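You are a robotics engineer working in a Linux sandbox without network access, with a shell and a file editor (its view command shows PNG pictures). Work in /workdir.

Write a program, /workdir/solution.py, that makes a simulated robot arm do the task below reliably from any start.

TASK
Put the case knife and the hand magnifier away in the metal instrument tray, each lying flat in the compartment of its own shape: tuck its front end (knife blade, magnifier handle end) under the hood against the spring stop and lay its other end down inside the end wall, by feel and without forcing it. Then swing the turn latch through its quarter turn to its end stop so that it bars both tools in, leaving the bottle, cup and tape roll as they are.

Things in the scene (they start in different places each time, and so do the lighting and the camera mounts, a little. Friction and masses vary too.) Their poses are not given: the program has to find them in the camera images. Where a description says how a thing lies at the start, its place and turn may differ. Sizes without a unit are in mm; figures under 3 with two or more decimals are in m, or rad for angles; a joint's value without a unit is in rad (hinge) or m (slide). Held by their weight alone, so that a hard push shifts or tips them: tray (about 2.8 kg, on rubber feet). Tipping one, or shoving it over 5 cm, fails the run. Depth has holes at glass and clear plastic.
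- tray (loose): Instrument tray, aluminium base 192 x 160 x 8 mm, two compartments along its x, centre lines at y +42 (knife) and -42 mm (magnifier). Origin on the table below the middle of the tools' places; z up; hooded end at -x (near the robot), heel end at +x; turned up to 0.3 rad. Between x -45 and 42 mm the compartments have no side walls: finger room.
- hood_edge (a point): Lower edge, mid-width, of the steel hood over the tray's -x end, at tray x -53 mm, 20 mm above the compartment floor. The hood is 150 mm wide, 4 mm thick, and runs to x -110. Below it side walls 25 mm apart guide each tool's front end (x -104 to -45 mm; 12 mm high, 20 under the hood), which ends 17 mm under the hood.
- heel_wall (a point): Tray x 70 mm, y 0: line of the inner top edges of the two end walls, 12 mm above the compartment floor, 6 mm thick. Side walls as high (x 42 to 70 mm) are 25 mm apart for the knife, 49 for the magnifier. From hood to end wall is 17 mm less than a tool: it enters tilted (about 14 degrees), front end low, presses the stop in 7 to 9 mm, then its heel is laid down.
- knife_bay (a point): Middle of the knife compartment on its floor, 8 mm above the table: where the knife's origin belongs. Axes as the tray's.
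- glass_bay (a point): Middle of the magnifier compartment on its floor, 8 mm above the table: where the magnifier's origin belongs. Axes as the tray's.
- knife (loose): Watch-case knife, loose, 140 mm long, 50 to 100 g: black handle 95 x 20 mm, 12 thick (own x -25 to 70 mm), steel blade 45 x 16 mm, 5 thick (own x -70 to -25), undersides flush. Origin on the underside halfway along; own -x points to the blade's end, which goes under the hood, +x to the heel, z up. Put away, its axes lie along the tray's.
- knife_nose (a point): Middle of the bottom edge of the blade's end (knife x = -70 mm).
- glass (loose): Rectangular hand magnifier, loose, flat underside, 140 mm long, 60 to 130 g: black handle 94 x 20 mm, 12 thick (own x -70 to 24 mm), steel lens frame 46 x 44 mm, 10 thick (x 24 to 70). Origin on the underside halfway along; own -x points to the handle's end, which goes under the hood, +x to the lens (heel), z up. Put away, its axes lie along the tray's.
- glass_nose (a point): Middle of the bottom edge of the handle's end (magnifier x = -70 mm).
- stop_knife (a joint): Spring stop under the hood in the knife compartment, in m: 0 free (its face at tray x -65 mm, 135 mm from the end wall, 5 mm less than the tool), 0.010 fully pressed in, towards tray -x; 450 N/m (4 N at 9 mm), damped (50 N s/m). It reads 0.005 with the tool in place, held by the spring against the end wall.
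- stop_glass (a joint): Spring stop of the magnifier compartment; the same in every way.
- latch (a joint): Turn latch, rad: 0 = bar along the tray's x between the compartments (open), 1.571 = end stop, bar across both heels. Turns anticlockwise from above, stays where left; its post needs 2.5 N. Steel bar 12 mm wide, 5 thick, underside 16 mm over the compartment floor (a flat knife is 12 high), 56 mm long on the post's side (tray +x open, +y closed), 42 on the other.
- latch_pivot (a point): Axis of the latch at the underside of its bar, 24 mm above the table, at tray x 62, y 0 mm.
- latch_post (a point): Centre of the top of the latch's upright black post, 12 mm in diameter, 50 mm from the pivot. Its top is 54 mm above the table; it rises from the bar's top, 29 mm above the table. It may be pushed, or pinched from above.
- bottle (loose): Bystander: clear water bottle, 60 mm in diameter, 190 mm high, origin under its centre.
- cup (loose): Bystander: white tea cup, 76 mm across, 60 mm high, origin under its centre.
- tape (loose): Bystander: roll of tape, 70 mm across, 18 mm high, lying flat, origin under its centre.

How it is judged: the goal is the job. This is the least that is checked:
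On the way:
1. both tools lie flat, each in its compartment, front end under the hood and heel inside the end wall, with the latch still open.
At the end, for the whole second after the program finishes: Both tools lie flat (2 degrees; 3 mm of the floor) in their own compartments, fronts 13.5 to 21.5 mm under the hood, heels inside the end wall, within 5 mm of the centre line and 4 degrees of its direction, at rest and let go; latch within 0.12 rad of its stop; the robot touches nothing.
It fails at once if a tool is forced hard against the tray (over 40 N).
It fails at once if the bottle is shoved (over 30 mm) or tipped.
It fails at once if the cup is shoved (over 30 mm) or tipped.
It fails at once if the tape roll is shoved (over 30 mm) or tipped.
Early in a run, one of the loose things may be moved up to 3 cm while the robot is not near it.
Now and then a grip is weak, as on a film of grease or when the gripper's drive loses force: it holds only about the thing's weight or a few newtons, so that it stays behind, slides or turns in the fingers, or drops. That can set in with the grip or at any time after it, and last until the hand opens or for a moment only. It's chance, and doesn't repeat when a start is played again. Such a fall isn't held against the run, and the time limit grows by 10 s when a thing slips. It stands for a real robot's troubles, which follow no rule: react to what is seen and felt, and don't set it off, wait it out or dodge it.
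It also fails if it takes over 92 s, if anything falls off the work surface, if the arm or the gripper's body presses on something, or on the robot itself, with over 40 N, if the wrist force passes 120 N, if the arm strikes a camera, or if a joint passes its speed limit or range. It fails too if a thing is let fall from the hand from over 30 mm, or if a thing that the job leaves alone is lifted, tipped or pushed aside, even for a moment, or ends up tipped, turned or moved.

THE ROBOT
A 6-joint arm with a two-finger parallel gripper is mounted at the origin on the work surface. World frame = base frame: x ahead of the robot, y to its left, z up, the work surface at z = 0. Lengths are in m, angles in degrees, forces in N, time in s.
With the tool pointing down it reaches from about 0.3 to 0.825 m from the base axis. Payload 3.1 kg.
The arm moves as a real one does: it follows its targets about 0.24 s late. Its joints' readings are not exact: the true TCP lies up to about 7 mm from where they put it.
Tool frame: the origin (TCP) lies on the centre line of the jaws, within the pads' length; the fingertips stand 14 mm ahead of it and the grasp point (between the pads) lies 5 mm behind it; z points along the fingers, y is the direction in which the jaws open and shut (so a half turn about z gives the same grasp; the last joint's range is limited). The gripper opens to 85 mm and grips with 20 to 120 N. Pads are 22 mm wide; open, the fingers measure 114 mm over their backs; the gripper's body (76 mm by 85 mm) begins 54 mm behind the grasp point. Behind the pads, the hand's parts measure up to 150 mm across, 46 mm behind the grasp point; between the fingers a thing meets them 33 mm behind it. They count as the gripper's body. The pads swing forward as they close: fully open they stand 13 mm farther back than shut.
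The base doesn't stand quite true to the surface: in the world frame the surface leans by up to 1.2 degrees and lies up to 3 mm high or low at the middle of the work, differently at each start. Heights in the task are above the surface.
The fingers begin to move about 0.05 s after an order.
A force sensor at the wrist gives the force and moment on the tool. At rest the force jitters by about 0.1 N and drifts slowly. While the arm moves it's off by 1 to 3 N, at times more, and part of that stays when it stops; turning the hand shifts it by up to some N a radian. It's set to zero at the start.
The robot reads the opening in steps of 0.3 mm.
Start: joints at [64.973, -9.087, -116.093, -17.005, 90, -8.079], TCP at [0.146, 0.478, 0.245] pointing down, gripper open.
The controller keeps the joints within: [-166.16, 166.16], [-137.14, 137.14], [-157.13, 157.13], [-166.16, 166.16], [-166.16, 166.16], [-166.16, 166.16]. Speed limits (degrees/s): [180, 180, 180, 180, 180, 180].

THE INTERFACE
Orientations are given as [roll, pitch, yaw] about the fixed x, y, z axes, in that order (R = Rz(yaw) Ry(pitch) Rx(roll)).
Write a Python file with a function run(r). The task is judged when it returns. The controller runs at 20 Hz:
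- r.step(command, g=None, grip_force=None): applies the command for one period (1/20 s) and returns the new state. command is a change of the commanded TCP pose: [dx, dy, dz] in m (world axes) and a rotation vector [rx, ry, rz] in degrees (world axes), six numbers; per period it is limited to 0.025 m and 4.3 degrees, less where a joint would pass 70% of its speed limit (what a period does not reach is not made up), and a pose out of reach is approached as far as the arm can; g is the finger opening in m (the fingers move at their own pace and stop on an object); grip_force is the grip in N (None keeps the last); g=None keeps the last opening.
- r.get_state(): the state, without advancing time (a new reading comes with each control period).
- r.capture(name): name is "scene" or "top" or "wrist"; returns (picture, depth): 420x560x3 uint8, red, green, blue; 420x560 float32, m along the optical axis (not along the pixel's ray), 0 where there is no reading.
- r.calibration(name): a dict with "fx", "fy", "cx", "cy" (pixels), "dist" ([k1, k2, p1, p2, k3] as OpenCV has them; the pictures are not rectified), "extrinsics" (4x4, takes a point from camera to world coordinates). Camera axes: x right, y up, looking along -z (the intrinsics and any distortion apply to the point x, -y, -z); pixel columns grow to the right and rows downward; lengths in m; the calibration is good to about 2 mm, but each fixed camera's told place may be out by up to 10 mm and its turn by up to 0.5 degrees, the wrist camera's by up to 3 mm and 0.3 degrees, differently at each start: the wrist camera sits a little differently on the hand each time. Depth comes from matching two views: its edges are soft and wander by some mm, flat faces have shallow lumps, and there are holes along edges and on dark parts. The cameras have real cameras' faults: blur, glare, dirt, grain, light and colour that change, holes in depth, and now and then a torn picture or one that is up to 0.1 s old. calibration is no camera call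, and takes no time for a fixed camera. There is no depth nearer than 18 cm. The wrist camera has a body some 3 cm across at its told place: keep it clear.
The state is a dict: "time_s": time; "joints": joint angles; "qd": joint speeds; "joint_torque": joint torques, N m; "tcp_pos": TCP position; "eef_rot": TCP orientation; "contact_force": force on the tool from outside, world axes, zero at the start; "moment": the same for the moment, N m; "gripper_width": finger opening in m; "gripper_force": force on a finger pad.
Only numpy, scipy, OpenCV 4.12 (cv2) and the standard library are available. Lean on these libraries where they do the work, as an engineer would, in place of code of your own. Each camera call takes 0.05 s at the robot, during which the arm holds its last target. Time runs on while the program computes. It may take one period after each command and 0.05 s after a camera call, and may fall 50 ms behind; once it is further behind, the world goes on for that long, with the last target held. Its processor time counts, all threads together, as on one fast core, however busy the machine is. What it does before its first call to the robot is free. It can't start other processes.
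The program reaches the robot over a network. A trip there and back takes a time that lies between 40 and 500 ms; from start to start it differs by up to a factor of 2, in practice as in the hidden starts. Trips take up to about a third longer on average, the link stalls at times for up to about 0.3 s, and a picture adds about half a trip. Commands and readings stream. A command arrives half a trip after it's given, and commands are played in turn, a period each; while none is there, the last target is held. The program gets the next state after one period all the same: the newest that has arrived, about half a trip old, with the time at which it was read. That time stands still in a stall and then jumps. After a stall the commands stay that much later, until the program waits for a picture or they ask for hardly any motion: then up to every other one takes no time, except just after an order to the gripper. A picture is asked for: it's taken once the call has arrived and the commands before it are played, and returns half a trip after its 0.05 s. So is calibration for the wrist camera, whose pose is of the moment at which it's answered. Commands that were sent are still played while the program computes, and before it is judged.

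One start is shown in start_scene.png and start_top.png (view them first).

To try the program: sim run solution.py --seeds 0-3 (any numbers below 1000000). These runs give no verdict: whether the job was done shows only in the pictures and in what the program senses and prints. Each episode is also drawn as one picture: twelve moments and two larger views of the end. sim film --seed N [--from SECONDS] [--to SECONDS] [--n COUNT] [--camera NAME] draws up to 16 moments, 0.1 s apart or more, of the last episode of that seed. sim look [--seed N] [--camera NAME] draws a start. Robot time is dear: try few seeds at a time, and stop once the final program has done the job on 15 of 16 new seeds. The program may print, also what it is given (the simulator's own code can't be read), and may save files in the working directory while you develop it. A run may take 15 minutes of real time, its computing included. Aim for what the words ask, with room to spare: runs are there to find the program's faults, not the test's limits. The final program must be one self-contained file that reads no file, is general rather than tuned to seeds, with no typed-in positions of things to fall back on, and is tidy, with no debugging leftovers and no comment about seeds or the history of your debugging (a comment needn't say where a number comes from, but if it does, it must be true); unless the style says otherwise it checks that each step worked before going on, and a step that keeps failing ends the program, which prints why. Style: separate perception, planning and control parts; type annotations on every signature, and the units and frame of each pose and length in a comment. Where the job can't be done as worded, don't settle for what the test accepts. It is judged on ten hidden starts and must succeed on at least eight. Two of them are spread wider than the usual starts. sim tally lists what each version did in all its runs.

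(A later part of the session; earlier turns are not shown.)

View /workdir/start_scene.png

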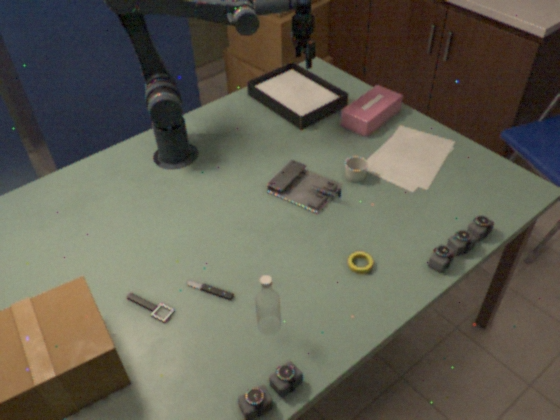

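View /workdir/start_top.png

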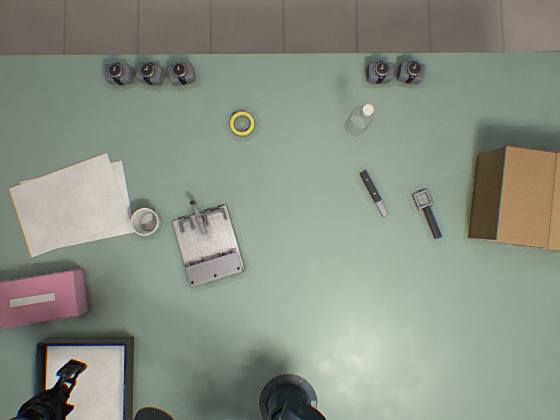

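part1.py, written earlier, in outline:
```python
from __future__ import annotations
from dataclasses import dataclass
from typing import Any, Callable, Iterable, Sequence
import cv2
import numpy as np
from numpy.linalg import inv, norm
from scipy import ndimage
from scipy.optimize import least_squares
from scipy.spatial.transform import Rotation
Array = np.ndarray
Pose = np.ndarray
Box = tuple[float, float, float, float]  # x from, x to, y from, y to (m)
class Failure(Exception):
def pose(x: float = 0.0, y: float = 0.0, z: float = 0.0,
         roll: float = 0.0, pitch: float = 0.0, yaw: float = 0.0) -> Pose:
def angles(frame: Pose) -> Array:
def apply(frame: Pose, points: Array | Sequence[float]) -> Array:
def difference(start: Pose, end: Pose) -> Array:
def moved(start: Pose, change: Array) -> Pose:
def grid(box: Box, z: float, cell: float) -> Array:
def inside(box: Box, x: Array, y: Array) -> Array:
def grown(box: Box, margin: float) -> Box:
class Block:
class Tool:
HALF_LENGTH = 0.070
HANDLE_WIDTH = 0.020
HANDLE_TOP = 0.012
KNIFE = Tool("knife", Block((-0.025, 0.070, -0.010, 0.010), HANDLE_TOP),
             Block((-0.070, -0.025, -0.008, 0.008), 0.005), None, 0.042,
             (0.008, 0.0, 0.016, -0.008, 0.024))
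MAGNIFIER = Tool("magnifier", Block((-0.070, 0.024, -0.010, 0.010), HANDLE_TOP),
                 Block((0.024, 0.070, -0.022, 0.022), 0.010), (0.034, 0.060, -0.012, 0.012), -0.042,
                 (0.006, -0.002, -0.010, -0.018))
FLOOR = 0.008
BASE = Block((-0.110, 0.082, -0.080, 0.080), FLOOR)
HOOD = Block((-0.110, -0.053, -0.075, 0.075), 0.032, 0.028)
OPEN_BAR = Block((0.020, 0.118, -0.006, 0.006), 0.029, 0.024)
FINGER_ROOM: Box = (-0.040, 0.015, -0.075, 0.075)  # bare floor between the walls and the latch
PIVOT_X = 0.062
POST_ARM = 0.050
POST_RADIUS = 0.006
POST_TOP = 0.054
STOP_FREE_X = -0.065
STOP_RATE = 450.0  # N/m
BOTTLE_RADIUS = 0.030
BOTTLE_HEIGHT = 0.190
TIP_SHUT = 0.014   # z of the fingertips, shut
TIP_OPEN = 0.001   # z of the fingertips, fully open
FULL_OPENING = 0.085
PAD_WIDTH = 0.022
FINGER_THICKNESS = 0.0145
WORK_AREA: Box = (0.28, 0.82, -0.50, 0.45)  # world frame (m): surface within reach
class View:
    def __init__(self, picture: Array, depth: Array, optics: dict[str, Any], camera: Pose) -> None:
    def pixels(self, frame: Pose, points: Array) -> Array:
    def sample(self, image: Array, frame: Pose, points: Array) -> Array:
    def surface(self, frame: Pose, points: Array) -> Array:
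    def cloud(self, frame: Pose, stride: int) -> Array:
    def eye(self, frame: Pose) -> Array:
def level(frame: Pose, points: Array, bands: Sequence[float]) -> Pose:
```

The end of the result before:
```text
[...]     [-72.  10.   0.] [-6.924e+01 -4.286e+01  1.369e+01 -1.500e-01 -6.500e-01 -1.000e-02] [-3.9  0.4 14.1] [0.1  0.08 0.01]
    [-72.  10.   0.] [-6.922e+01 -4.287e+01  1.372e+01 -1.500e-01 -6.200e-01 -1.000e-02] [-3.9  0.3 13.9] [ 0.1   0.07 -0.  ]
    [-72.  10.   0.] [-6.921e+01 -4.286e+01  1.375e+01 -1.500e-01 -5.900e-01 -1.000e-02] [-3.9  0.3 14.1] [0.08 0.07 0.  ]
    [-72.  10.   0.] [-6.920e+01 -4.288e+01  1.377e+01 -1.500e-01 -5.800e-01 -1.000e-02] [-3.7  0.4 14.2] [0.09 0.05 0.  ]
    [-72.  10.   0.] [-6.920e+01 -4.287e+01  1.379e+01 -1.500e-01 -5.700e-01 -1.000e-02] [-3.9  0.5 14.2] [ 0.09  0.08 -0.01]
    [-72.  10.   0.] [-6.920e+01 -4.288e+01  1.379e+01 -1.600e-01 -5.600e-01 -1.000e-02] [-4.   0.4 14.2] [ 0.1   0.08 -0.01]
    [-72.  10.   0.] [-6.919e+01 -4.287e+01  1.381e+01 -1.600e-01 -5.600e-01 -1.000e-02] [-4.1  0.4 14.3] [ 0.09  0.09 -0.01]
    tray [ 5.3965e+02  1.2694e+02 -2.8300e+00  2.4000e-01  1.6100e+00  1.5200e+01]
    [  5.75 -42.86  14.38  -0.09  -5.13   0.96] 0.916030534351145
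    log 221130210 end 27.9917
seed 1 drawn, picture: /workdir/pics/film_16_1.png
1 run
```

```bash
cd /workdir; cat > shots.py <<'E'
import pickle,glob,sys,cv2,numpy as np
from part1 import *
f=glob.glob('data/r_%s*'%sys.argv[1])[0];o=pickle.load(open(f,'rb'))
idx=[int(x) for x in sys.argv[2:]] or range(len(o['shots']))
ims=[]
for i in idx:
    s=o['shots'][i];im=s['im'][...,::-1].copy();im=((im/255)**.8*255).astype('uint8')
    cv2.putText(im,'%d t=%.1f'%(i,s['state']['time_s']),(5,20),0,.7,(0,255,255),2);ims.append(im)
    if len(sys.argv)>2:
        c=o['cal'][s['name']];cam=c['extrinsics'] if s['name']!='wrist' else pose(*s['state']['tcp_pos'],*s['state']['eef_rot'])@s['mount']
        H=apply(cam,View(s['im'],s['d'],c,cam).points)[...,2]
        c=cv2.applyColorMap(np.clip((np.nan_to_num(H)+.01)/.05*255,0,255).astype('uint8'),cv2.COLORMAP_JET);c[np.isnan(H)]=0;ims.append(c)
while len(ims)%4: ims.append(ims[0]*0)
cv2.imwrite('m.png',np.vstack([np.hstack(ims[i:i+4]) for i in range(0,len(ims),4)]))
E
python3 shots.py 221130210 2 3 4 5 6 7 8
```

View /workdir/m.png

View /workdir/pics/film_16_1.png

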